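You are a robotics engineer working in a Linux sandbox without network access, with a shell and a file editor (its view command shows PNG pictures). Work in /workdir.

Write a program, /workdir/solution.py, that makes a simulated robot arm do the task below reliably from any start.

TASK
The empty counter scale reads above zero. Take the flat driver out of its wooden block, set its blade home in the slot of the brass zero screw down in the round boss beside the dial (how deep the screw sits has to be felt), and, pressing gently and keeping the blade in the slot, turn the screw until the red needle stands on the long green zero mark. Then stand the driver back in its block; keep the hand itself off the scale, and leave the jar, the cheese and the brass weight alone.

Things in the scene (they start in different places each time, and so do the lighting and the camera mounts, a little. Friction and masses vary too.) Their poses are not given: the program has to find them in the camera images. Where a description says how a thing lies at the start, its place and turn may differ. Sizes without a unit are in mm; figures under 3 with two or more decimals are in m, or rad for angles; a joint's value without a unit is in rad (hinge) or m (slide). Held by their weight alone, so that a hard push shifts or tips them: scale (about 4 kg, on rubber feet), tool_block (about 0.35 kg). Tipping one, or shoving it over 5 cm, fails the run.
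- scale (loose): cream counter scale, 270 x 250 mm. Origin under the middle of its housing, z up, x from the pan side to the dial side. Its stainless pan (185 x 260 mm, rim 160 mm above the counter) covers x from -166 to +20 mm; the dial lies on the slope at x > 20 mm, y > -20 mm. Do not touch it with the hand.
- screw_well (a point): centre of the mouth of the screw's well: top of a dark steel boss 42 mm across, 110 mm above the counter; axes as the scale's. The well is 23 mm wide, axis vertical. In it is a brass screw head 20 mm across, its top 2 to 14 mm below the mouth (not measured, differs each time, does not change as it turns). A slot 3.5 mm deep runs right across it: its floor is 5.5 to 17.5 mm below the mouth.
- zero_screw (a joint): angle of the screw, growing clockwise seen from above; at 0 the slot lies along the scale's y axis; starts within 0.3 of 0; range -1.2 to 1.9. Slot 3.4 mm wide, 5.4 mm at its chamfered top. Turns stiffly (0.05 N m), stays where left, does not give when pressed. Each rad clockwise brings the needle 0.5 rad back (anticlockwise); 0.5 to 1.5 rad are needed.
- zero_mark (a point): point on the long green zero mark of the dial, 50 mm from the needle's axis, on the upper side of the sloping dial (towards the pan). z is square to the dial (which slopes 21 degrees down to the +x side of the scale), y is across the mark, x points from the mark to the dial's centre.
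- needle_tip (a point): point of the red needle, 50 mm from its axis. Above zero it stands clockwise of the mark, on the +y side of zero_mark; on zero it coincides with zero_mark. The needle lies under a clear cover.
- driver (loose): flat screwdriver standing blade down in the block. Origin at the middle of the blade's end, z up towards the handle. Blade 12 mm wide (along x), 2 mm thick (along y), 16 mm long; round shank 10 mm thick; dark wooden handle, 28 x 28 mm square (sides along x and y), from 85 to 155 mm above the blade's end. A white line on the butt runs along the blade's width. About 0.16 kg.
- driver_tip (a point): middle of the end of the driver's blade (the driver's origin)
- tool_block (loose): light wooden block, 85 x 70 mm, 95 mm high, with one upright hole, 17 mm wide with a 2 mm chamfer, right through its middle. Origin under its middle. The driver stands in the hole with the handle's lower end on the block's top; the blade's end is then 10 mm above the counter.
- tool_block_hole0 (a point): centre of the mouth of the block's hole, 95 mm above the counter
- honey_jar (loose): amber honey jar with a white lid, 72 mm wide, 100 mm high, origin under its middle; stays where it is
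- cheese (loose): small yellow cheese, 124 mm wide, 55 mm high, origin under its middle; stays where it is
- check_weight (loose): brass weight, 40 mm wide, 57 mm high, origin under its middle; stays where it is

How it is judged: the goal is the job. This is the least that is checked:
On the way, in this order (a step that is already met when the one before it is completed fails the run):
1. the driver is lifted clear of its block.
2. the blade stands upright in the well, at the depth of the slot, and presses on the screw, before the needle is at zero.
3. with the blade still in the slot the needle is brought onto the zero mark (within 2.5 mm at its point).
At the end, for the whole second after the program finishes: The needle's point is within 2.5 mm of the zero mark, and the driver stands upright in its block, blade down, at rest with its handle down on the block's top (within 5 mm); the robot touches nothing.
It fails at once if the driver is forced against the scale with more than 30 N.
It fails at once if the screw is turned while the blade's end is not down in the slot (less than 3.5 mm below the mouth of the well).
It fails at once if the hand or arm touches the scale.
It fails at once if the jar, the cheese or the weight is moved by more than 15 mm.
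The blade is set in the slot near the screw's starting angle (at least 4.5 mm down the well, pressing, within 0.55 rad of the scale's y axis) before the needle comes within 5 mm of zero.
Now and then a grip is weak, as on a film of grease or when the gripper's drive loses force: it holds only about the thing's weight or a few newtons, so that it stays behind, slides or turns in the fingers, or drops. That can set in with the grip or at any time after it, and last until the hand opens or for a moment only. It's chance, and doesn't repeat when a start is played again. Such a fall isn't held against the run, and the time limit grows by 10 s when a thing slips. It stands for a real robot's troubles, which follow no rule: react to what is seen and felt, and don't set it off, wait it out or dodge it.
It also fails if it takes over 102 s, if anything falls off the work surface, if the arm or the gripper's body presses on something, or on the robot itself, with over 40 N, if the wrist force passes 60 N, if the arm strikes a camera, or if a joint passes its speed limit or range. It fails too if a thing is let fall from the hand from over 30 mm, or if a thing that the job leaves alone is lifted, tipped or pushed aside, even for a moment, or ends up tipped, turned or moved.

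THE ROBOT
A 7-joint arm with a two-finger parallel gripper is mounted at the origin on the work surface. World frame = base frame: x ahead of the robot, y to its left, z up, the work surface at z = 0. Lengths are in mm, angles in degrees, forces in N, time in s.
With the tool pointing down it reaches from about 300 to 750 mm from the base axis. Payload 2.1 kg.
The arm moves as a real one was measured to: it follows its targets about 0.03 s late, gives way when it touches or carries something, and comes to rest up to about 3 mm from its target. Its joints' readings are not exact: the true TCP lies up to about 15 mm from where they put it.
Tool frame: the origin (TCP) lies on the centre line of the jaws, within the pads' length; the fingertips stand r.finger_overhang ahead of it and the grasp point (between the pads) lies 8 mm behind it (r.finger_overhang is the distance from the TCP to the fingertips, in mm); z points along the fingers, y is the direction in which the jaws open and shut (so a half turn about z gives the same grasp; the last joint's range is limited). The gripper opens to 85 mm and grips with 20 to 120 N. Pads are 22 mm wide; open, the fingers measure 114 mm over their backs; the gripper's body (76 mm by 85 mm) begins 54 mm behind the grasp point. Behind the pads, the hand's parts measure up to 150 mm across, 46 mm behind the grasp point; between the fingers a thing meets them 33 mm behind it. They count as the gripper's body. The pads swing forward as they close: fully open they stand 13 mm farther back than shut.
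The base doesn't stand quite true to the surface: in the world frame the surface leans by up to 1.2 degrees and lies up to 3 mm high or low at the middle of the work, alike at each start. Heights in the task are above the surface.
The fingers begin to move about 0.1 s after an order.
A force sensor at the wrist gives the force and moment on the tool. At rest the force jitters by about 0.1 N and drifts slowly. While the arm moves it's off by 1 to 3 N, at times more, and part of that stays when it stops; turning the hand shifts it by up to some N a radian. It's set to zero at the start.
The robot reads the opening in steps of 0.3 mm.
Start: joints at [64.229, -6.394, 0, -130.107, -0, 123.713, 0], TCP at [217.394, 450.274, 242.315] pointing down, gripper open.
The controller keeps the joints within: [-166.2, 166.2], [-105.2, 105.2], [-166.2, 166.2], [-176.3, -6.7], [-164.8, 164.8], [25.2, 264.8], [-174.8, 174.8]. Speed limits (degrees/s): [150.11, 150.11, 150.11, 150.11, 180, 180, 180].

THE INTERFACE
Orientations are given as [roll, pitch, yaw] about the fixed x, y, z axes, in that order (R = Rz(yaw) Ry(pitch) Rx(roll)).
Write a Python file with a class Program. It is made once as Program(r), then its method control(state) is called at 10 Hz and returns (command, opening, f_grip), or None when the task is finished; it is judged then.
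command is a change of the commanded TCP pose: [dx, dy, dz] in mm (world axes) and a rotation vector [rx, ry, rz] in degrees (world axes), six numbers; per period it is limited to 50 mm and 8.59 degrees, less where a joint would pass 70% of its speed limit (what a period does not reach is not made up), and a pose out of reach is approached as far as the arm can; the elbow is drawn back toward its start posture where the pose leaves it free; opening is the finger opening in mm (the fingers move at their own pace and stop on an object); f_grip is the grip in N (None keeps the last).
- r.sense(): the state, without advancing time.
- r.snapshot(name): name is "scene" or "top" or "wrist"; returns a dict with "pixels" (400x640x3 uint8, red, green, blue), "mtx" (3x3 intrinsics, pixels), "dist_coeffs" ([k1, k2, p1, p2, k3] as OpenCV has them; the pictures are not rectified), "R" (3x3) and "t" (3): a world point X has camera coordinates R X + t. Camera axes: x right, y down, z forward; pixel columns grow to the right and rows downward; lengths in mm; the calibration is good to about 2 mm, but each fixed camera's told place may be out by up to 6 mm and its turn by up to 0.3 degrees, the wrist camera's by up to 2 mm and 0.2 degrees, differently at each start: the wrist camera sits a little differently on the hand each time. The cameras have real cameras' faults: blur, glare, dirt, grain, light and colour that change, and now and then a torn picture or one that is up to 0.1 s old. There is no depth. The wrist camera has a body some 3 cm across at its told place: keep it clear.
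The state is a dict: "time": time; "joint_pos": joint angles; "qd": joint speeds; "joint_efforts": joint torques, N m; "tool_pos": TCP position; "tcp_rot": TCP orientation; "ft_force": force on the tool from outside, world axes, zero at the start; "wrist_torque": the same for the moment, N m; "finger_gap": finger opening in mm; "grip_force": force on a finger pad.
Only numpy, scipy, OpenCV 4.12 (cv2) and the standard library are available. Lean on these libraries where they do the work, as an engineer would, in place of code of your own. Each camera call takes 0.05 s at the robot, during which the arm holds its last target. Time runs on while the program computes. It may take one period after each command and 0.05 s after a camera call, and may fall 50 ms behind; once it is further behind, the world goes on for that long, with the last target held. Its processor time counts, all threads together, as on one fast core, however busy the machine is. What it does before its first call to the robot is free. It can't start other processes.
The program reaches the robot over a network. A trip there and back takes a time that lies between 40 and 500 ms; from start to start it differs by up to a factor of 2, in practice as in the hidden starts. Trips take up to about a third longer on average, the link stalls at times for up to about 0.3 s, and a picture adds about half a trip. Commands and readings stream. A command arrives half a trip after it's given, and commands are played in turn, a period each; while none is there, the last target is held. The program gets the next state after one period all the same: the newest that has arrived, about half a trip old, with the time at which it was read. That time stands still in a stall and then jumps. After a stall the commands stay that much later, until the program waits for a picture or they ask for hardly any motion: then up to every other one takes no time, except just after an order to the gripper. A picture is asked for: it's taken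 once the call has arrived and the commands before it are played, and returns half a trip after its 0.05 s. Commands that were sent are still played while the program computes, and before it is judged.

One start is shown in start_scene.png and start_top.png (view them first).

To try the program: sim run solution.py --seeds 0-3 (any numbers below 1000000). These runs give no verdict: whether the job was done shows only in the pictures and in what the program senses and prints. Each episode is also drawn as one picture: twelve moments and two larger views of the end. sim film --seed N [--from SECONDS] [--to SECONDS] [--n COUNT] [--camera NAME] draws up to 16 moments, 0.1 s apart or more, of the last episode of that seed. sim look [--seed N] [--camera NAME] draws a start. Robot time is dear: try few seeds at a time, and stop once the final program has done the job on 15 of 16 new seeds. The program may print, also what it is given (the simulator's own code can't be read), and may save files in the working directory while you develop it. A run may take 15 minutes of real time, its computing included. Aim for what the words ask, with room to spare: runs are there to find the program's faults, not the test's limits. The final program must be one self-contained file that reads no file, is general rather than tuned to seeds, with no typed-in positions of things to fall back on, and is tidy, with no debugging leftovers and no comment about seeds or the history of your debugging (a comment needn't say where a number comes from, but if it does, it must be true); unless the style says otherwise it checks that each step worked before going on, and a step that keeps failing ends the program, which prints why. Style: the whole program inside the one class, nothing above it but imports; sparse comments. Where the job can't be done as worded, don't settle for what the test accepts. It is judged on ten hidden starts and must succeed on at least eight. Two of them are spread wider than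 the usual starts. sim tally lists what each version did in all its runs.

```bash
cd /workdir; ls -la; sim --help; nproc
```

View /workdir/start_scene.png

View /workdir/start_top.png

```text
total 800
drwxr-xr-x  3 agent agent   4096 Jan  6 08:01 .
drwxr-xr-x 23 root  root    4096 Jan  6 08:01 ..
drwxr-xr-x  2 agent agent   4096 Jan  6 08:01 pics
-rw-r--r--  1 agent agent 349253 Jan  1  1970 start_scene.png
-rw-r--r--  1 agent agent 450937 Jan  1  1970 start_top.png
usage: sim [-h] {run,look,film,tally} ...

positional arguments:
  {run,look,film,tally}

options:
  -h, --help            show this help message and exit
4
```

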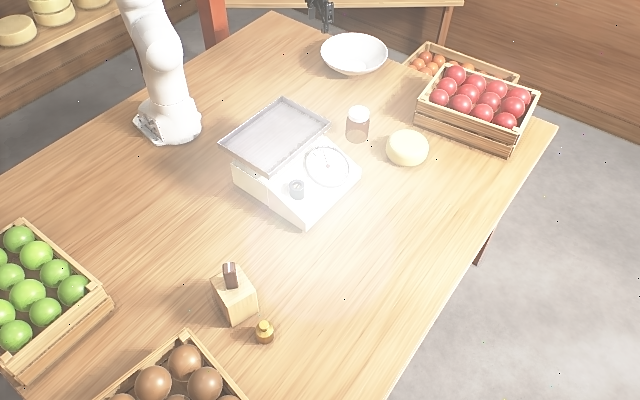

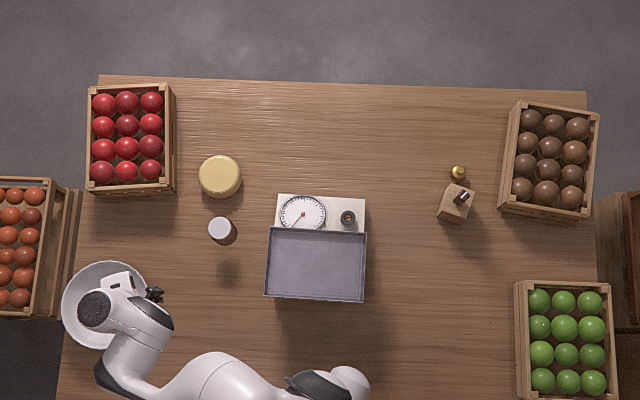

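```bash
cd /workdir; for c in run look film tally; do sim $c --help; done; ls pics; for s in 0 1 2 3 4 5; do sim look --seed $s --camera top; done; sim look --seed 0 --camera wrist; python3 -c "import cv2,scipy,numpy;print(cv2.__version__,scipy.__version__,numpy.__version__)"; python3 -c "import matplotlib"
```

```text
usage: sim run [-h] [--seeds SEEDS] [--film] program

positional arguments:
  program

options:
  -h, --help     show this help message and exit
  --seeds SEEDS
  --film
usage: sim look [-h] [--seed SEED] [--camera CAMERA]

options:
  -h, --help       show this help message and exit
  --seed SEED
  --camera CAMERA
usage: sim film [-h] [--seed SEED] [--from START] [--to STOP] [--n N]
                [--camera CAMERA]

options:
  -h, --help       show this help message and exit
  --seed SEED
  --from START
  --to STOP
  --n N
  --camera CAMERA
usage: sim tally [-h] [program]

positional arguments:
  program

options:
  -h, --help  show this help message and exit
picture: /workdir/pics/look_1.png
picture: /workdir/pics/look_2.png
picture: /workdir/pics/look_3.png
picture: /workdir/pics/look_4.png
picture: /workdir/pics/look_5.png
picture: /workdir/pics/look_6.png
picture: /workdir/pics/look_7.png
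4.12.0 1.16.1 2.3.5
Traceback (most recent call last):
  File "<string>", line 1, in <module>
    import matplotlib
ModuleNotFoundError: No module named 'matplotlib'
```

```bash
cd /workdir; python3 -c "
import cv2,numpy as np
I=[cv2.imread(f'pics/look_{i}.png') for i in range(1,8)]
print([i.shape for i in I])
cv2.imwrite('m.png',np.vstack([np.hstack(I[0:2]),np.hstack(I[2:4]),np.hstack(I[4:6])]))"
```

View /workdir/m.png

View /workdir/pics/look_7.png

```text
[(400, 640, 3), (400, 640, 3), (400, 640, 3), (400, 640, 3), (400, 640, 3), (400, 640, 3), (400, 640, 3)]
```

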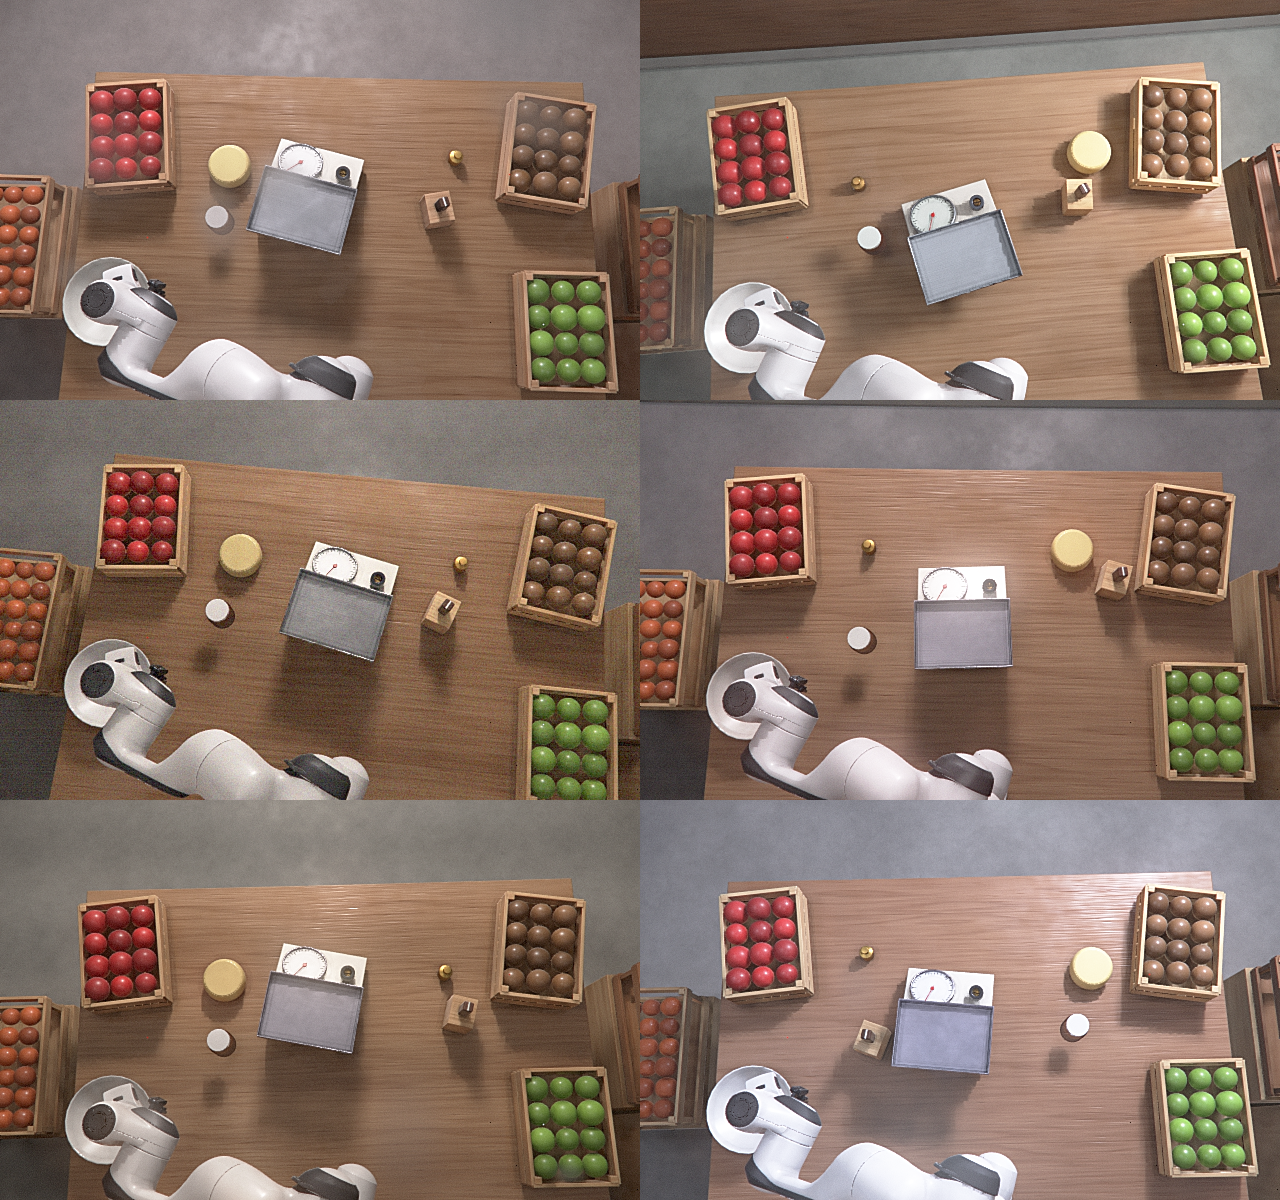

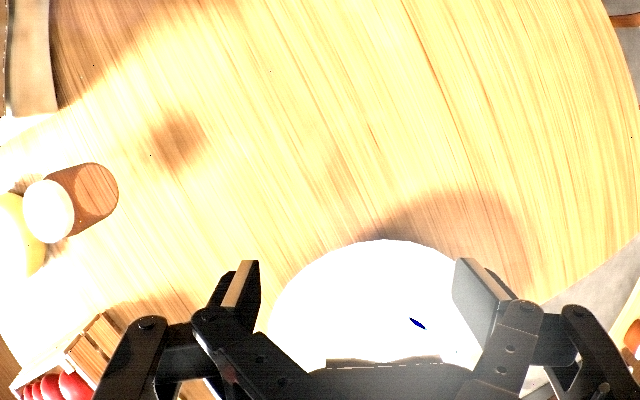

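```bash
cd /workdir; mkdir -p d; cat > p0.py <<'E'
import numpy as np, pickle, cv2
from scipy.spatial.transform import Rotation as Ro
class Program:
    def __init__(s,r):
        s.r=r
        print([a for a in dir(r) if not a.startswith('_')], r.finger_overhang)
    def control(s,st):
        np.set_printoptions(precision=3,suppress=True)
        print(st)
        D={}
        for n in ['top','scene','wrist']:
            d=s.r.snapshot(n); D[n]=d
            print(n,{k:v for k,v in d.items() if k!='pixels'}, -d['R'].T@d['t'], s.r.sense()['time'])
        R=Ro.from_euler('xyz',st['tcp_rot'],degrees=True).as_matrix()
        print(R.T@(-d['R'].T@d['t']-st['tool_pos']), R.T@d['R'].T)
        return None
E
sim run p0.py --seeds 0
```

```text
seed 0: ran (2.84 s)
  peaks (forces smoothed over 0.04 s; joint_speed as a share of its limit): {'wrist_N': 0.03, 'joint_speed': 0.0}
  printed:
    ['PlanningError', 'finger_overhang', 'sense', 'snapshot'] 11.0
    {'time': 0.0, 'joint_pos': array([  64.213,   -6.438,   -0.   , -130.243,   -0.004,  123.738,
              0.   ]), 'qd': array([-0.139, -0.026, -0.086,  0.019,  0.066,  0.222,  0.029]), 'joint_efforts': array([  0.396, -27.572,   0.321,  23.473,   0.659,   2.556,   0.093]), 'tool_pos': array([217.184, 449.49 , 241.663]), 'tcp_rot': array([179.997,   0.067,  64.214]), 'ft_force': array([0., 0., 0.]), 'wrist_torque': array([-0.002, -0.001, -0.003]), 'grip_force': 0.0, 'finger_gap': 85.39999999999999}
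    top {'mtx': array([[601.4,   0. , 327.4],
           [  0. , 601.4, 202.9],
           [  0. ,   0. ,   1. ]]), 'dist_coeffs': array([0.032, 0.   , 0.   , 0.   , 0.   ]), 'R': array([[ 0.019, -1.   , -0.005],
           [-0.974, -0.017, -0.224],
           [ 0.224,  0.009, -0.975]]), 't': array([  13.819,  536.463, 1654.314])} [ 151.725    7.809 1732.529] 0.3583
    scene {'mtx': array([[485. ,   0. , 310.5],
           [  0. , 485. , 179. ],
           [  0. ,   0. ,   1. ]]), 'dist_coeffs': array([ 0.16, -0.22,  0.  ,  0.  ,  0.  ]), 'R': array([[ 0.823,  0.568,  0.021],
           [ 0.431, -0.598, -0.676],
           [-0.371,  0.565, -0.737]]), 't': array([-444.501, -154.7  , 1548.745])} [1006.833 -715.351 1046.273] 0.875
    wrist {'mtx': array([[337.85,   0.  , 319.5 ],
           [  0.  , 338.62, 199.5 ],
           [  0.  ,   0.  ,   1.  ]]), 'dist_coeffs': array([-0.191,  0.02 ,  0.   ,  0.   ,  0.   ]), 'R': array([[-0.9  ,  0.435, -0.001],
           [ 0.417,  0.863,  0.285],
           [ 0.125,  0.256, -0.958]]), 't': array([  16.51 , -513.845,  236.252])} [199.368 375.712 373.118] 1.4
    [ -74.337   16.058 -131.366] [[ 0.     0.958  0.287]
     [-1.    -0.     0.001]
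     [ 0.001 -0.287  0.958]]
1 run
```

```bash
cd /workdir; cat > p1.py <<'E'
import numpy as np, pickle, cv2
from scipy.spatial.transform import Rotation as Ro
class Program:
    def __init__(s,r):
        s.r=r; s.g=None; s.D=[]; s.L=[]; s.op=85; s.f=60
    def control(s,st):
        s.st=st
        if s.g is None:
            s.p=np.array(st['tool_pos']); s.R=Ro.from_euler('xyz',st['tcp_rot'],degrees=True); s.g=s.main()
        s.L.append((st,s.p.copy()))
        c=next(s.g,None)
        if c is None:
            pickle.dump((s.D,s.L),open('/workdir/d/p1.pkl','wb')); return None
        return c,s.op,s.f
    def move(s,p,yaw,v=300):
        R=Ro.from_euler('xyz',[180,0,yaw],degrees=True)
        d=np.array(p)-s.p; w=(R*s.R.inv()).as_rotvec(degrees=True)
        n=int(max(np.linalg.norm(d)/v*15,np.linalg.norm(w)/5,3))+1
        u=np.linspace(0,1,n+1); u=u*u*(3-2*u)
        for a in np.diff(u):
            s.p=s.p+d*a; s.R=Ro.from_rotvec(w*a,degrees=True)*s.R
            yield np.r_[d*a,w*a]
        for i in range(6): yield np.zeros(6)
    def snap(s,n):
        d=s.r.snapshot(n); d['st']=s.r.sense(); d['name']=n; s.D.append(d); print(n,d['st']['time'],d['st']['tool_pos']-s.p,d['st']['tcp_rot'],d['st']['ft_force']); return d
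    def main(s):
        d=s.snap('top'); s.snap('scene')
        def bp(px,z):
            v=d['R'].T@np.r_[cv2.undistortPoints(np.array([[px]],float),d['mtx'],d['dist_coeffs']).ravel(),1]; c=-d['R'].T@d['t']
            return c+v*(z-c[2])/v[2]
        w=bp((343,174),110); h=bp((443,203),165); print(w,h)
        yield from s.move(s.p+[0,0,40],64)
        yield from s.move(w+[0,40,170],-15); s.snap('wrist')
        yield from s.move(w+[0,0,125],-15); s.snap('wrist')
        yield from s.move(w+[0,0,125],-60); s.snap('wrist')
        yield from s.move(w+[0,0,125],-105); s.snap('wrist')
        yield from s.move(w+[70,30,100],-15); s.snap('wrist')
        yield from s.move(h+[0,0,100],0); s.snap('wrist')
        yield from s.move(h+[0,0,35],0); s.snap('wrist')
        yield from s.move(h+[60,0,35],0); s.snap('wrist')
E
sim run p1.py --seeds 0; python3 -c "
import pickle,cv2,numpy as np
D,L=pickle.load(open('d/p1.pkl','rb'))
I=[d['pixels'][...,::-1] for d in D[2:]]
cv2.imwrite('m.png',np.vstack([np.hstack(I[i:i+2]) for i in range(0,8,2)]))"
```

View /workdir/m.png

```text
seed 0: ran (22.57 s)
  peaks (forces smoothed over 0.04 s; joint_speed as a share of its limit): {'wrist_N': 3.18, 'joint_speed': 0.37}
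  printed:
    top 0.3583 [ 9.43143850e-04 -6.18228323e-05 -6.67777726e-04] [1.79997030e+02 6.71704221e-02 6.42142910e+01] [-0.00139347 -0.17833577  0.00305844]
    scene 0.875 [ 0.00117566  0.00033415 -0.00075949] [1.79997041e+02 6.71036725e-02 6.42142993e+01] [ 0.00782019  0.00839009 -0.01831226]
    [608.59629724 -18.98826057 110.        ] [ 517.34935725 -285.87301788  165.        ]
    wrist 6.0333 [ 0.67239201  0.58773355 -1.00377492] [-1.79902445e+02 -6.91418252e-02 -1.50026352e+01] [ 1.84680526 -2.03659249 -0.12890539]
    wrist 7.6167 [-0.28476861  0.4621198  -0.49845186] [-1.79938229e+02  5.00603859e-02 -1.50503699e+01] [ 2.07066668 -2.03831945 -0.04299835]
    wrist 9.75 [ 0.00498429  0.80228131 -0.83863201] [ 1.79998531e+02  1.09997303e-01 -6.00072485e+01] [ 1.01358694 -4.20931891  0.01022938]
    wrist 11.9167 [ 0.25963601  0.98929992 -0.8227402 ] [ 1.79919389e+02  1.17251622e-01 -1.05011168e+02] [-0.38852694 -4.54023587 -0.19595078]
    wrist 15.0167 [ 0.00856862  0.13574223 -0.47924891] [ 1.79917890e+02 -1.67720394e-01 -1.51019821e+01] [ 1.62267766 -2.25295049 -0.129527  ]
    wrist 17.9417 [ 0.50624655  0.18552528 -0.57926612] [ 1.79923068e+02 -1.36788997e-01 -1.07738877e-02] [ 1.57023516 -1.54100864 -0.18332895]
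    wrist 19.55 [-0.11582353  0.60565221 -0.17195279] [ 1.79958132e+02 -6.79799240e-04 -1.46549267e-02] [ 1.7647029  -1.35125219 -0.1357816 ]
    wrist 21.05 [0.22495086 0.79600102 0.06149616] [-1.79986375e+02 -1.12897511e-01 -4.63325697e-02] [ 1.83909315 -1.43103133  0.08373083]
seed 0 drawn, picture: /workdir/pics/film_2_0.png
1 run
```

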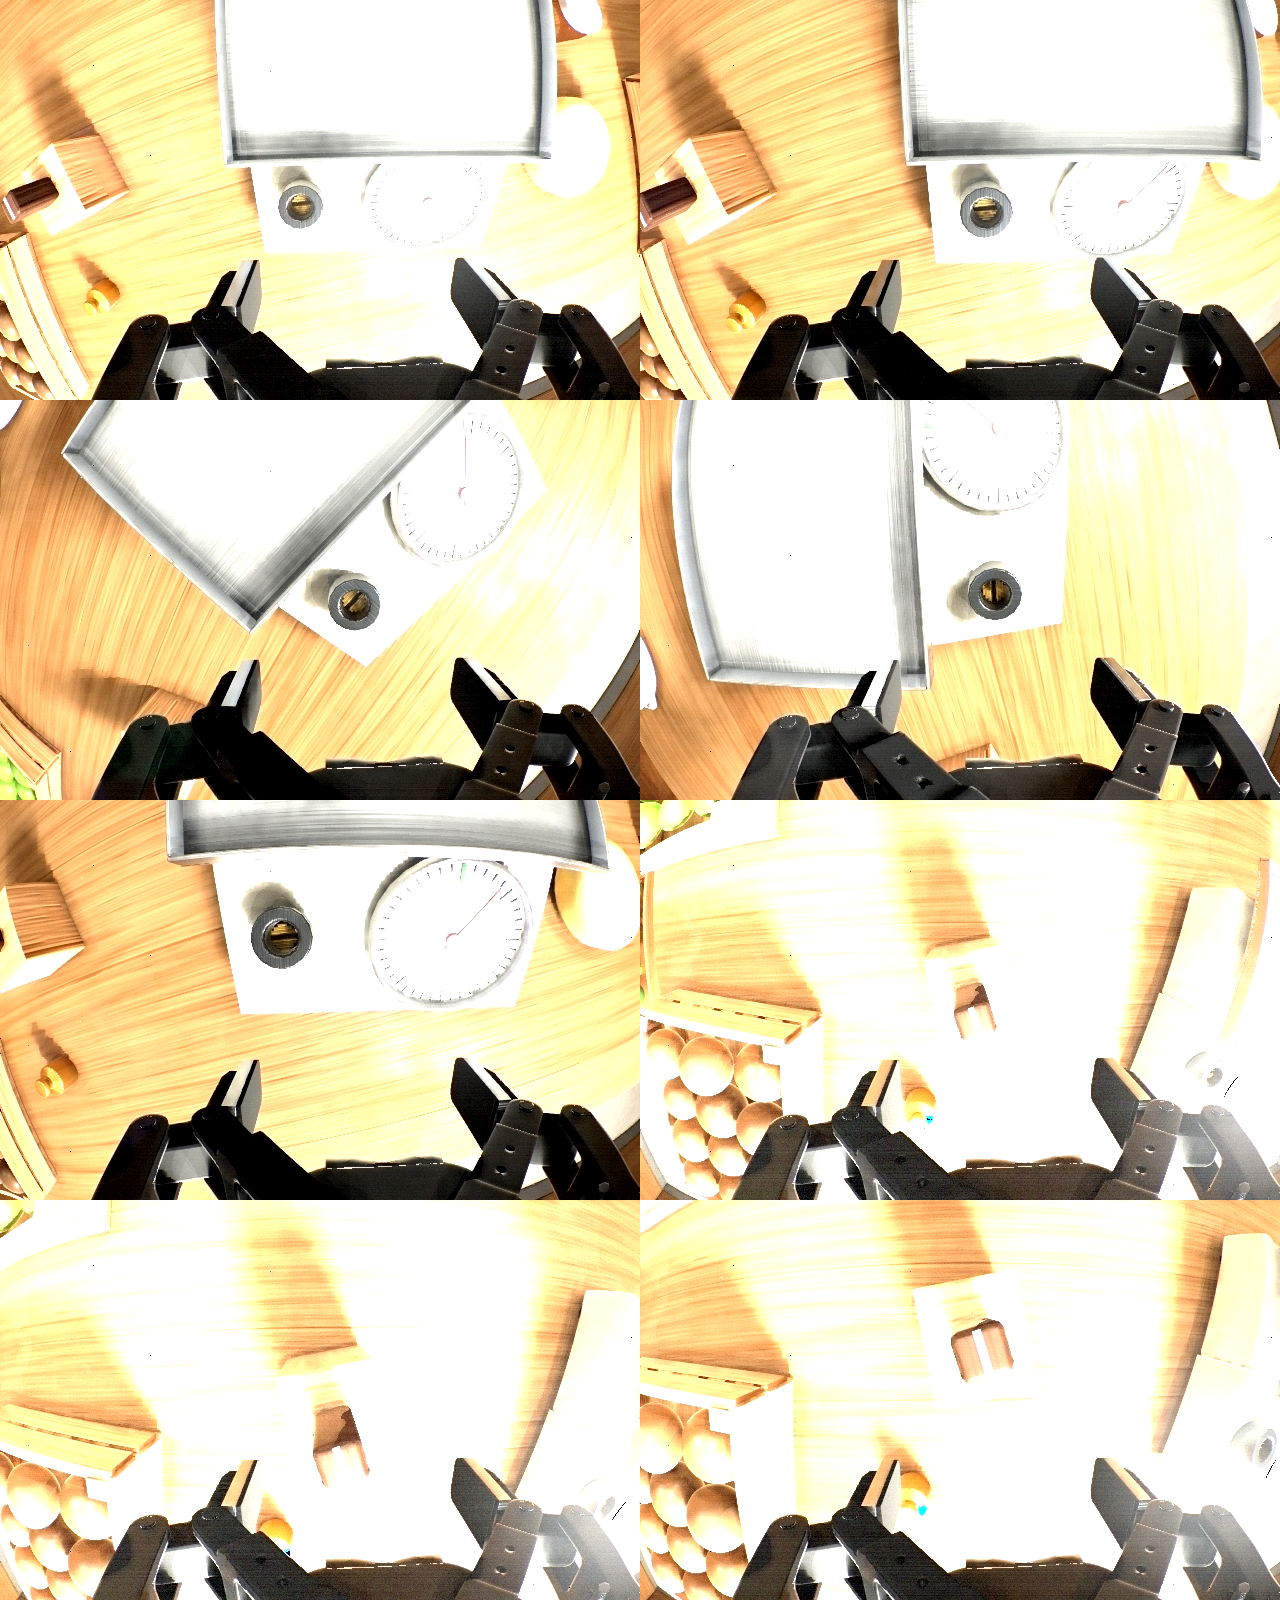

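```bash
cd /workdir; for s in 1 2 3 4 5 6 7 8 9 10 11 12; do sim look --seed $s --camera wrist; done | tail -1; python3 -c "
import cv2,numpy as np,pickle
I=[cv2.resize(cv2.imread(f'pics/look_{i}.png'),(400,250),interpolation=cv2.INTER_AREA) for i in range(8,20)]
cv2.imwrite('m.png',np.vstack([np.hstack(I[i:i+3]) for i in range(0,12,3)]))
D,L=pickle.load(open('d/p1.pkl','rb'))
z=lambda k,x,y:cv2.resize(D[k]['pixels'][y:y+170,x:x+300,::-1],None,fx=2.5,fy=2.5,interpolation=cv2.INTER_CUBIC)
cv2.imwrite('m2.png',np.vstack([np.hstack([z(3,290,120),z(4,260,0)]),np.hstack([z(6,240,50),z(9,200,60)])]))
"
```

View /workdir/m.png

View /workdir/m2.png

```text
picture: /workdir/pics/look_19.png
```

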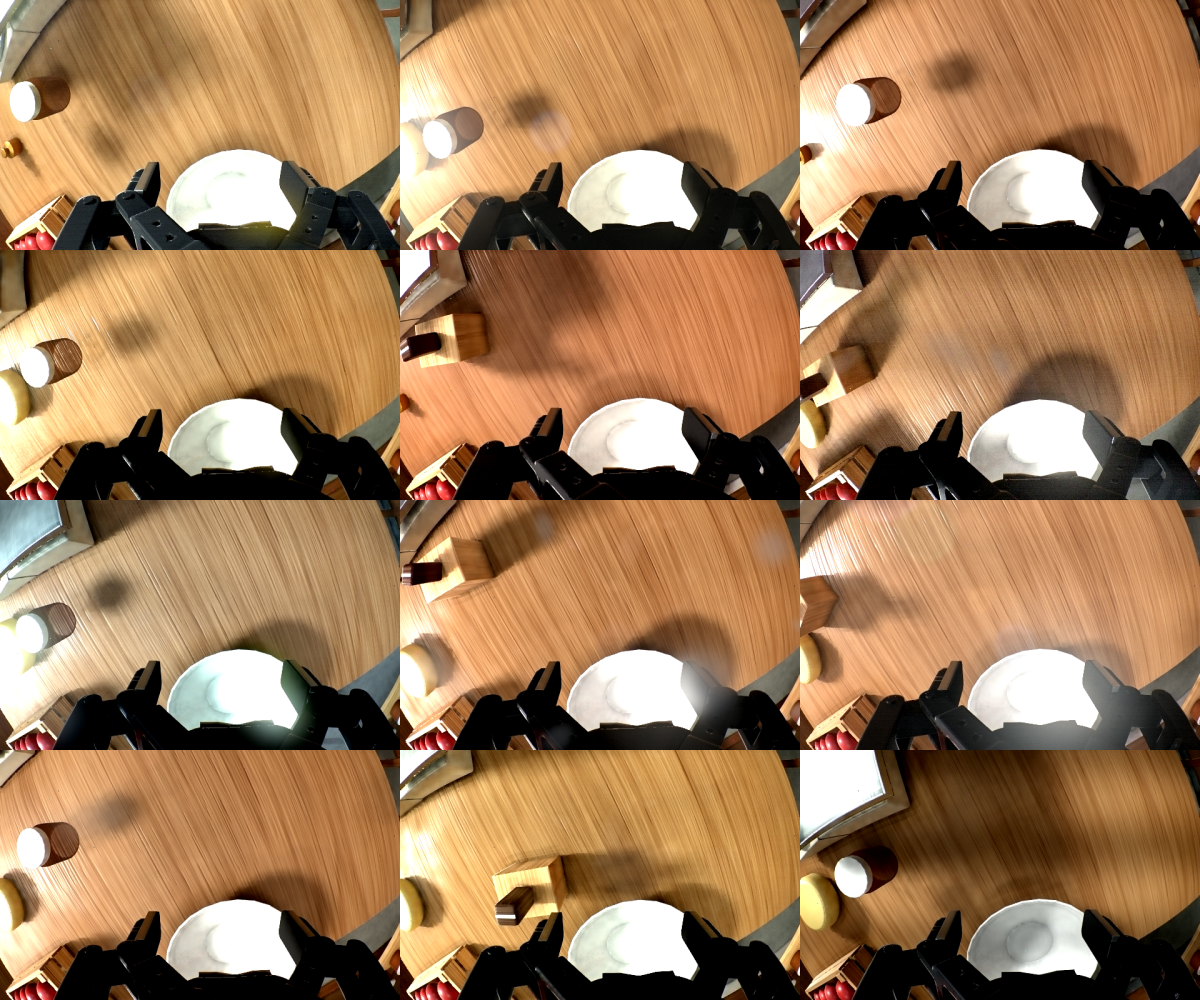

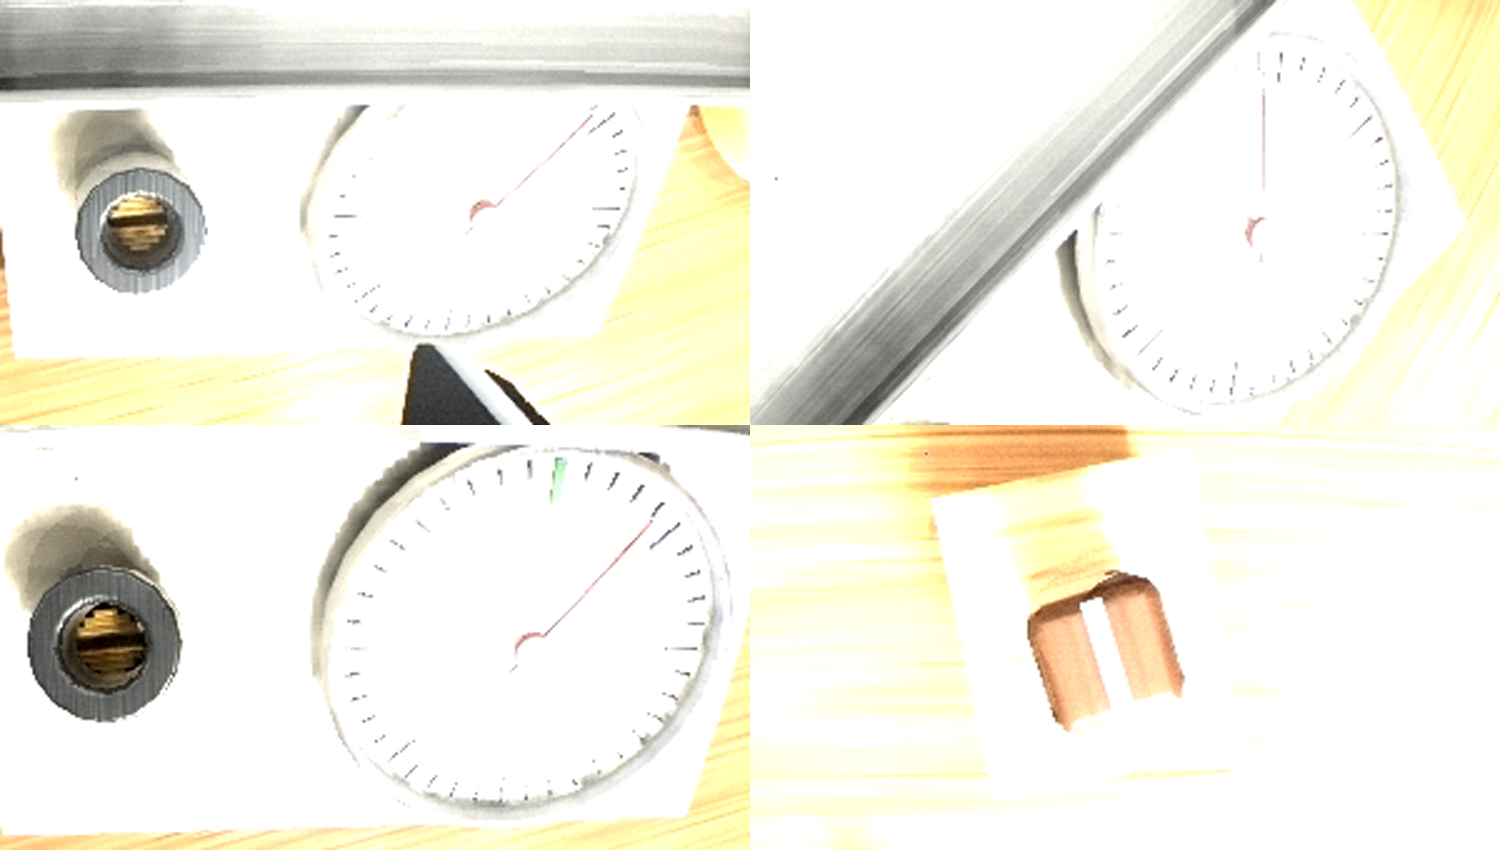

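```bash
cd /workdir; cat > p2.py <<'E'
import numpy as np, pickle, os
class Program:
    def __init__(s,r): s.r=r
    def control(s,st):
        D={n:s.r.snapshot(n) for n in ['top','scene','wrist']}
        h=int(abs(D['top']['t'].sum())*1000)
        pickle.dump(D,open(f'/workdir/d/c_{h}.pkl','wb')); print(h,s.r.sense()['time'])
E
sim run p2.py --seeds 0-19 | grep -E '^    [0-9]' | tee d/ids.txt; python3 -c "
import pickle,cv2,numpy as np,os
ids=[l.split()[0] for l in open('d/ids.txt')]
for i,h in enumerate(ids): os.rename(f'd/c_{h}.pkl',f'd/s{i}.pkl')
D=[pickle.load(open(f'd/s{i}.pkl','rb')) for i in range(20)]
I=[d['top']['pixels'][90:330,120:560,::-1] for d in D]
cv2.imwrite('m.png',np.vstack([np.hstack(I[i:i+4]) for i in range(0,20,4)]))
I=[d['scene']['pixels'][50:370,120:500,::-1] for d in D]
cv2.imwrite('m2.png',np.vstack([np.hstack(I[i:i+5]) for i in range(0,20,5)]))
for d in D: print([(-d[n]['R'].T@d[n]['t']).round(0) for n in d],d['wrist']['mtx'][0,0],d['wrist']['dist_coeffs'][:2])
"
```

View /workdir/m.png

View /workdir/m2.png

```text
    2204596 1.4
    2231533 1.4667
    2170648 1.0167
    2207291 0.9
    2241013 0.975
    2231030 1.1083
    2198186 0.95
    2182061 1.2167
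    2234875 1.5333
    2197936 0.9667
    2221962 1.1667
    2237480 1.3833
    2206472 1.0917
    2252510 0.85
    2226384 0.9667
    2234956 1.1333
    2181895 1.3833
    2250578 1.3667
    2222943 1.5083
    2242751 1.0
[array([ 152.,    8., 1733.]), array([1007., -715., 1046.]), array([199., 376., 373.])] 337.85 [-0.19121  0.02   ]
[array([ 151.,   29., 1715.]), array([ 991., -695., 1047.]), array([199., 376., 373.])] 337.85 [-0.19121  0.02   ]
[array([ 149.,   -0., 1716.]), array([ 979., -689., 1041.]), array([199., 376., 373.])] 337.85 [-0.19121  0.02   ]
[array([ 178.,   -4., 1749.]), array([ 996., -689., 1042.]), array([199., 376., 373.])] 337.85 [-0.19121  0.02   ]
[array([ 1.680e+02, -1.000e+00,  1.738e+03]), array([1020., -699., 1036.]), array([199., 376., 373.])] 337.85 [-0.19121  0.02   ]
[array([ 155.,    7., 1746.]), array([1019., -694., 1043.]), array([199., 376., 373.])] 337.85 [-0.19121  0.02   ]
[array([ 147.,   13., 1713.]), array([1009., -687., 1052.]), array([199., 376., 373.])] 337.85 [-0.19121  0.02   ]
[array([ 136.,    8., 1723.]), array([ 982., -709., 1021.]), array([199., 376., 373.])] 337.85 [-0.19121  0.02   ]
[array([ 151.,   22., 1749.]), array([1006., -676., 1041.]), array([199., 376., 373.])] 337.85 [-0.19121  0.02   ]
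[array([ 166.,    3., 1731.]), array([ 978., -695., 1049.]), array([199., 376., 373.])] 337.85 [-0.19121  0.02   ]
[array([1.470e+02, 1.000e+00, 1.735e+03]), array([1018., -702., 1024.]), array([199., 376., 373.])] 337.85 [-0.19121  0.02   ]
[array([ 162.,    9., 1749.]), array([ 989., -700., 1054.]), array([199., 376., 373.])] 337.85 [-0.19121  0.02   ]
[array([ 160.,   22., 1720.]), array([1019., -685., 1026.]), array([199., 376., 373.])] 337.85 [-0.19121  0.02   ]
[array([ 175.,   18., 1744.]), array([ 980., -683., 1023.]), array([199., 376., 373.])] 337.85 [-0.19121  0.02   ]
[array([ 180.,   23., 1724.]), array([ 981., -677., 1059.]), array([199., 376., 373.])] 337.85 [-0.19121  0.02   ]
[array([ 181.,   -4., 1742.]), array([ 989., -705., 1016.]), array([199., 376., 373.])] 337.85 [-0.19121  0.02   ]
[array([ 138.,    8., 1713.]), array([ 993., -682., 1032.]), array([199., 376., 373.])] 337.85 [-0.19121  0.02   ]
[array([ 155.,   36., 1743.]), array([ 990., -693., 1025.]), array([199., 376., 373.])] 337.85 [-0.19121  0.02   ]
[array([ 182.,   14., 1733.]), array([1015., -694., 1051.]), array([199., 376., 373.])] 337.85 [-0.19121  0.02   ]
[array([ 173.,    9., 1738.]), array([1017., -698., 1036.]), array([199., 376., 373.])] 337.85 [-0.19121  0.02   ]
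```

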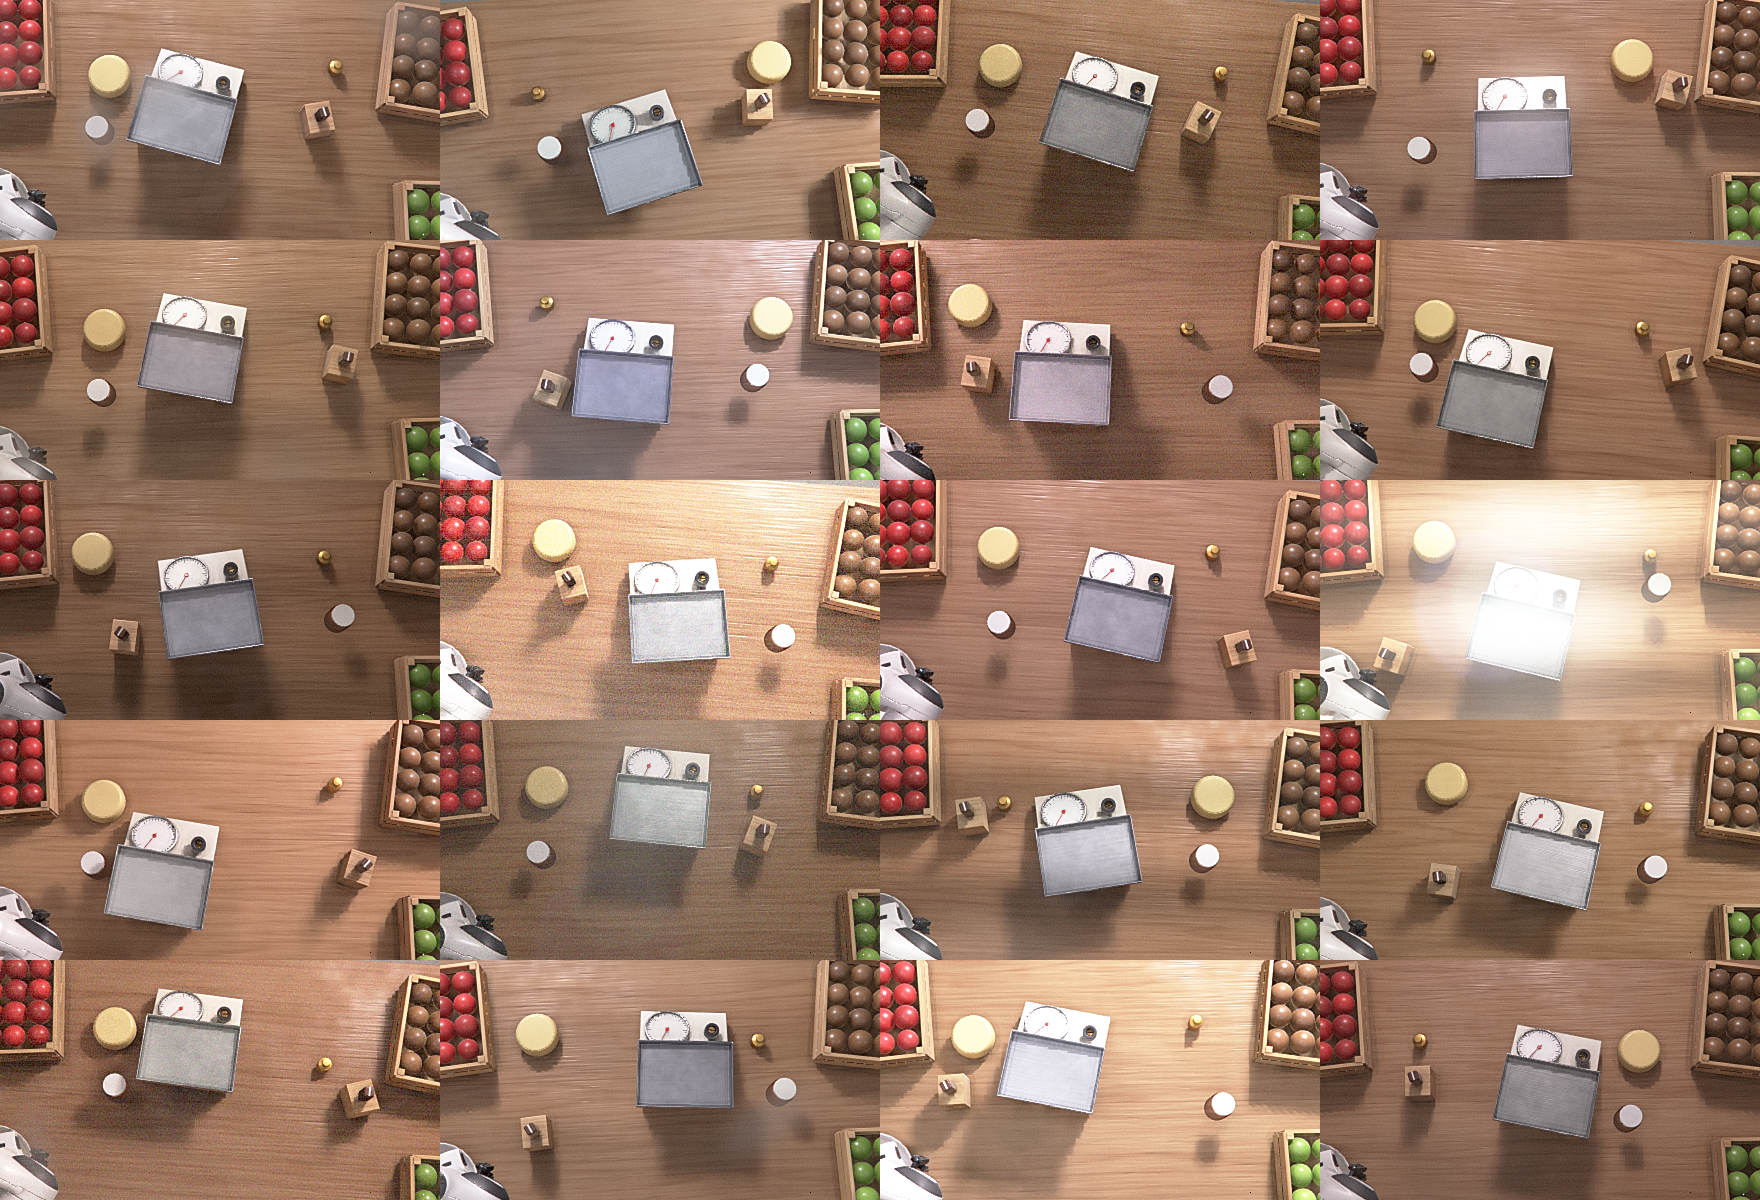

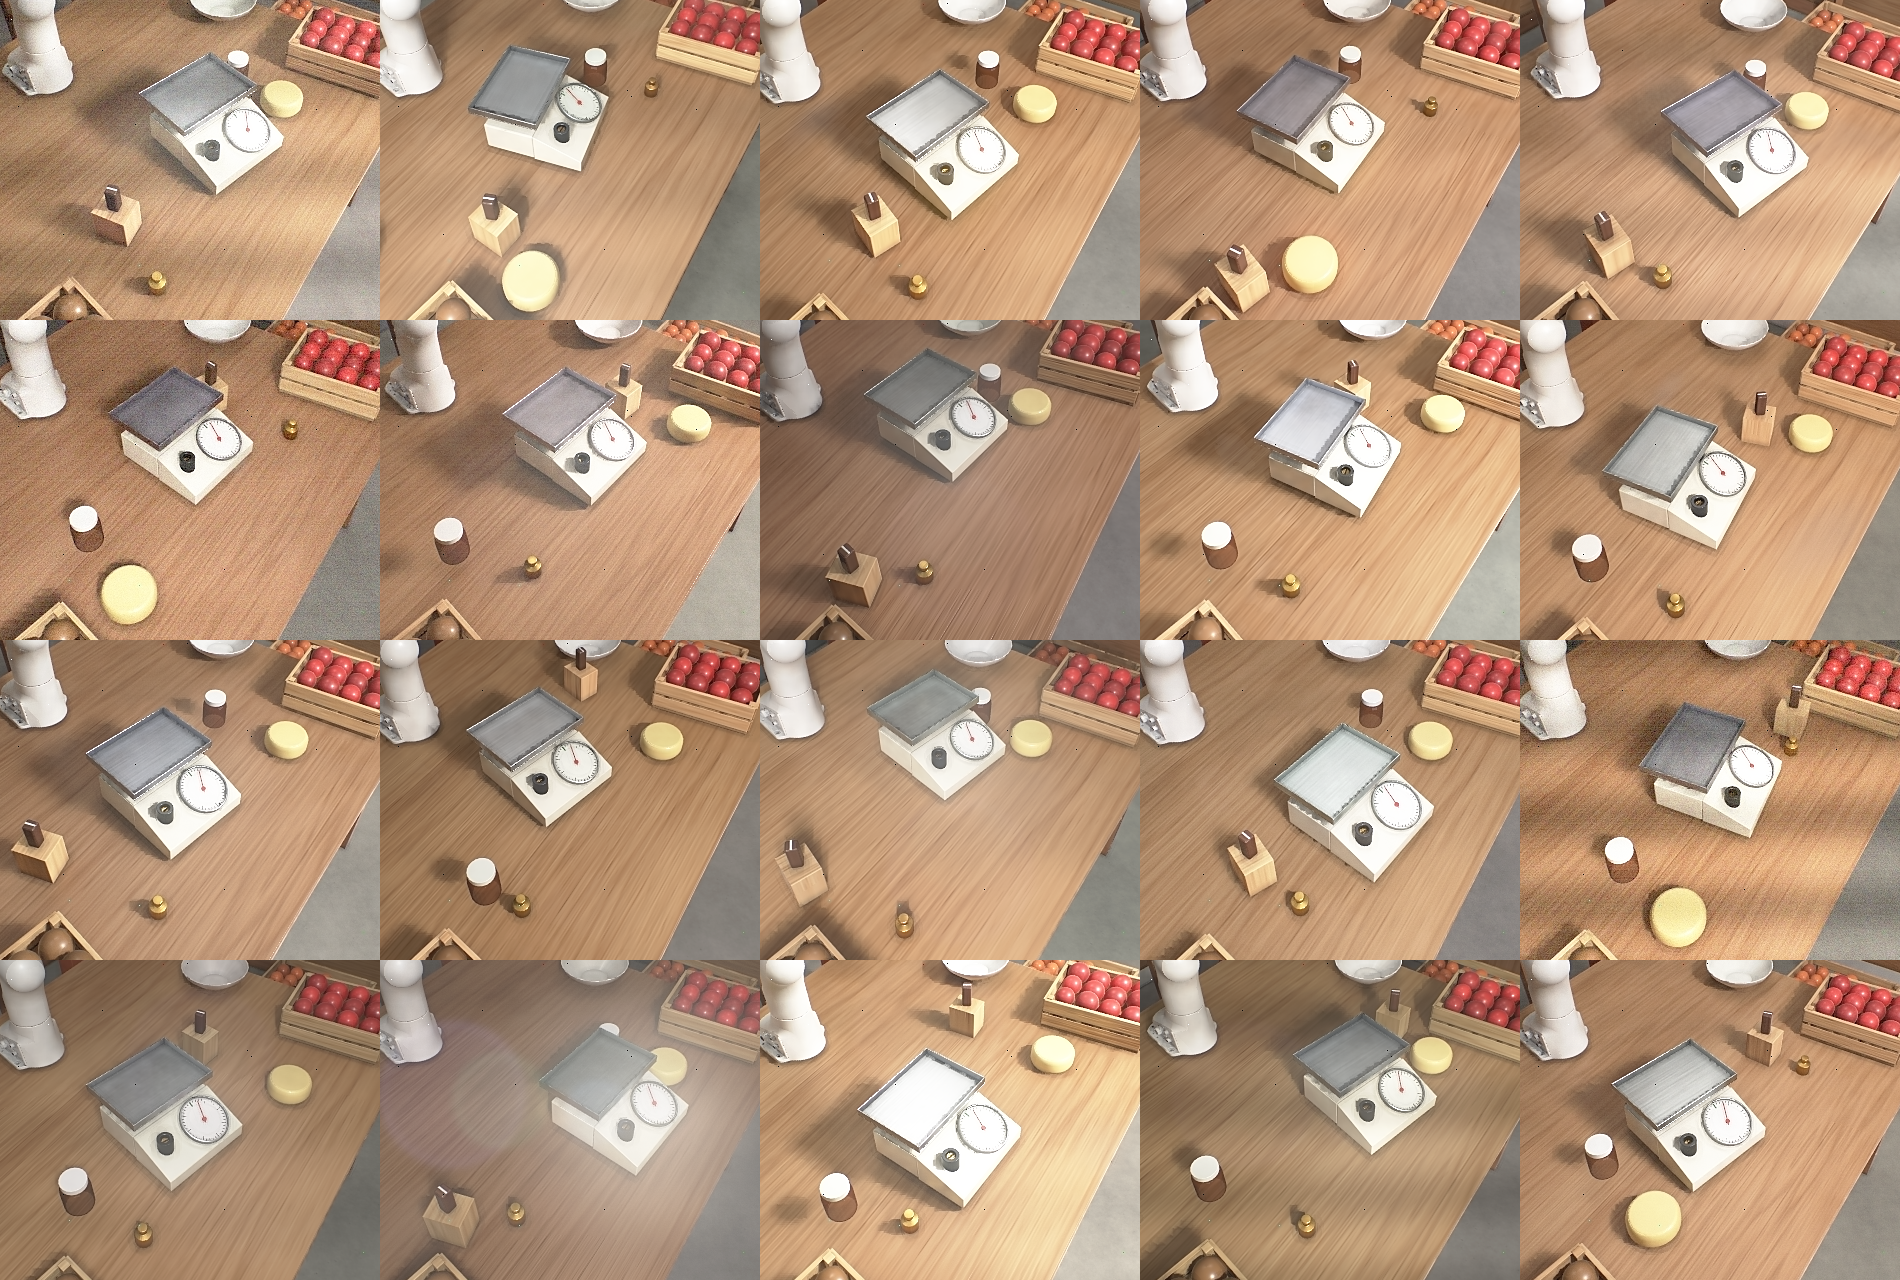

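```bash
cd /workdir; cat > u.py <<'E'
import pickle,cv2,numpy as np
from scipy.spatial.transform import Rotation as Ro
np.set_printoptions(precision=2,suppress=True,linewidth=160)
def ray(d,px):
    v=d['R'].T@np.r_[cv2.undistortPoints(np.array([[px]],float),d['mtx'],d['dist_coeffs']).ravel(),1]; return -d['R'].T@d['t'],v/np.linalg.norm(v)
def tri(rs):
    A=sum(np.eye(3)-np.outer(v,v) for c,v in rs); b=sum((np.eye(3)-np.outer(v,v))@c for c,v in rs); X=np.linalg.solve(A,b)
    return X,[round(np.linalg.norm(np.cross(X-c,v)),2) for c,v in rs]
def proj(d,P):
    Q=P@d['R'].T+d['t']; x=Q[...,:2]/Q[...,2:]; r=(x*x).sum(-1,keepdims=True); k=d['dist_coeffs']
    return x*(1+k[0]*r+k[1]*r*r)*np.diag(d['mtx'])[:2]+d['mtx'][:2,2]
def rect(d,o,a,b,h,s):
    g=np.arange(-h,h+s/2,s); P=o+g[None,:,None]*a+g[:,None,None]*b
    return cv2.remap(d['pixels'],proj(d,P).astype('f4'),None,cv2.INTER_CUBIC)
def grid(I,n,f='m.png'):
    I=list(I); I+= [I[0]*0]*(-len(I)%n)
    cv2.imwrite(f,np.vstack([np.hstack(I[i:i+n]) for i in range(0,len(I),n)])[...,::-1])
E
python3 -c "
from u import *
D,L=pickle.load(open('d/p1.pkl','rb'))
W=tri([ray(D[3],(346.3,211.6)),ray(D[4],(353.5,204)),ray(D[5],(354,193)),ray(D[6],(281.6,137.2)),ray(D[2],(301,206))]);print(W)
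H=tri([ray(D[3],(483.5,205)),ray(D[4],(463.5,92.5)),ray(D[5],(354,30)),ray(D[6],(452,139))]);print(H)
W=W[0];H=H[0]
a=np.radians(-14);ex=np.array([np.cos(a),np.sin(a),0]);ey=np.array([-np.sin(a),np.cos(a),0]);ez=np.array([0,0,1.])
print((H-W)@ex,(H-W)@ey,(H-W)[2])
s=np.radians(21);dx=ex*np.cos(s)-ez*np.sin(s)
grid([rect(D[k],H-[0,0,3],ey,dx,75,.3) for k in range(3,7)]+[rect(D[k],W,ey,ex,25,.1) for k in (5,6)],3)
t=np.array([l[0]['time'] for l in L])
for l in L[38:62]: print(round(l[0]['time'],2),l[0]['tool_pos']-l[1],l[0]['ft_force'],l[0]['wrist_torque'])
"
```

View /workdir/m.png

```text
(array([619.62, -15.82, 115.64]), [np.float64(0.13), np.float64(0.7), np.float64(0.29), np.float64(0.22), np.float64(0.63)])
(array([652.7 , 103.46,  95.75]), [np.float64(0.14), np.float64(0.62), np.float64(1.32), np.float64(1.38)])
3.2332986690931365 123.74403307047088 -19.887920401201086
4.68 [-38.42  40.29  -0.61] [ 1.56 -3.09  0.24] [-0.03 -0.11 -0.02]
4.72 [-37.93  39.83  -0.64] [ 1.66 -2.35 -0.04] [-0.05 -0.12 -0.03]
4.82 [-27.72  28.78  -0.68] [ 2.14 -2.33 -0.41] [-0.05 -0.13 -0.03]
4.96 [-14.49  14.14  -0.67] [ 1.91 -2.28  0.07] [-0.05 -0.11 -0.03]
5.04 [-8.53  7.74 -0.65] [ 2.14 -2.66 -0.25] [-0.07 -0.15 -0.03]
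5.18 [-1.85  1.05 -0.6 ] [ 1.79 -3.01 -0.24] [-0.07 -0.13 -0.03]
5.22 [-0.93  0.18 -0.57] [ 2.4  -2.82  0.11] [-0.06 -0.15 -0.02]
5.32 [ 0.18 -0.53 -0.46] [ 2.16 -2.34 -0.44] [-0.06 -0.14 -0.02]
5.51 [ 0.25  1.07 -0.85] [ 1.79 -2.13 -0.14] [-0.03 -0.12 -0.02]
6.15 [0.67 6.92 6.04] [ 1.87 -1.99 -0.24] [-0.04 -0.11 -0.02]
6.26 [ 0.67 20.68 21.51] [ 1.83 -1.98 -0.27] [-0.04 -0.11 -0.02]
6.36 [ 0.67 34.43 36.98] [ 1.86 -1.99 -0.29] [-0.04 -0.11 -0.02]
6.47 [-0.49 37.23 41.37] [ 1.43 -1.32  0.76] [ 0.02 -0.09 -0.03]
6.53 [-0.92 33.1  37.7 ] [ 1.1  -1.66  1.17] [ 0.04 -0.09 -0.03]
6.66 [-0.99 16.72 20.55] [ 2.78 -1.27  0.82] [ 0.03 -0.12 -0.03]
6.74 [-0.99  2.73  4.41] [ 1.38 -3.81 -1.37] [-0.16 -0.09 -0.02]
6.84 [-0.04 -4.64 -5.34] [ 1.98 -4.29 -2.58] [-0.21 -0.13 -0.04]
6.96 [ 1.31  0.66 -1.33] [ 1.71 -1.82  0.48] [ 0.01 -0.14 -0.02]
7.0 [1.09 2.58 0.34] [ 1.81 -1.    0.71] [ 0.05 -0.12 -0.03]
7.71 [-0.28  0.75 -0.51] [ 2.04 -1.82 -0.12] [-0.04 -0.13 -0.03]
7.8 [-0.27  0.8  -0.51] [ 2.17 -1.87 -0.18] [-0.04 -0.13 -0.03]
7.9 [-0.27  0.79 -0.51] [ 2.08 -1.84 -0.18] [-0.03 -0.12 -0.03]
8.0 [-0.27  0.69 -0.54] [ 1.63 -2.22  0.05] [-0.05 -0.11 -0.02]
8.11 [-0.27  0.6  -0.59] [ 2.07 -1.8   0.09] [ 0.   -0.12 -0.03]
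```

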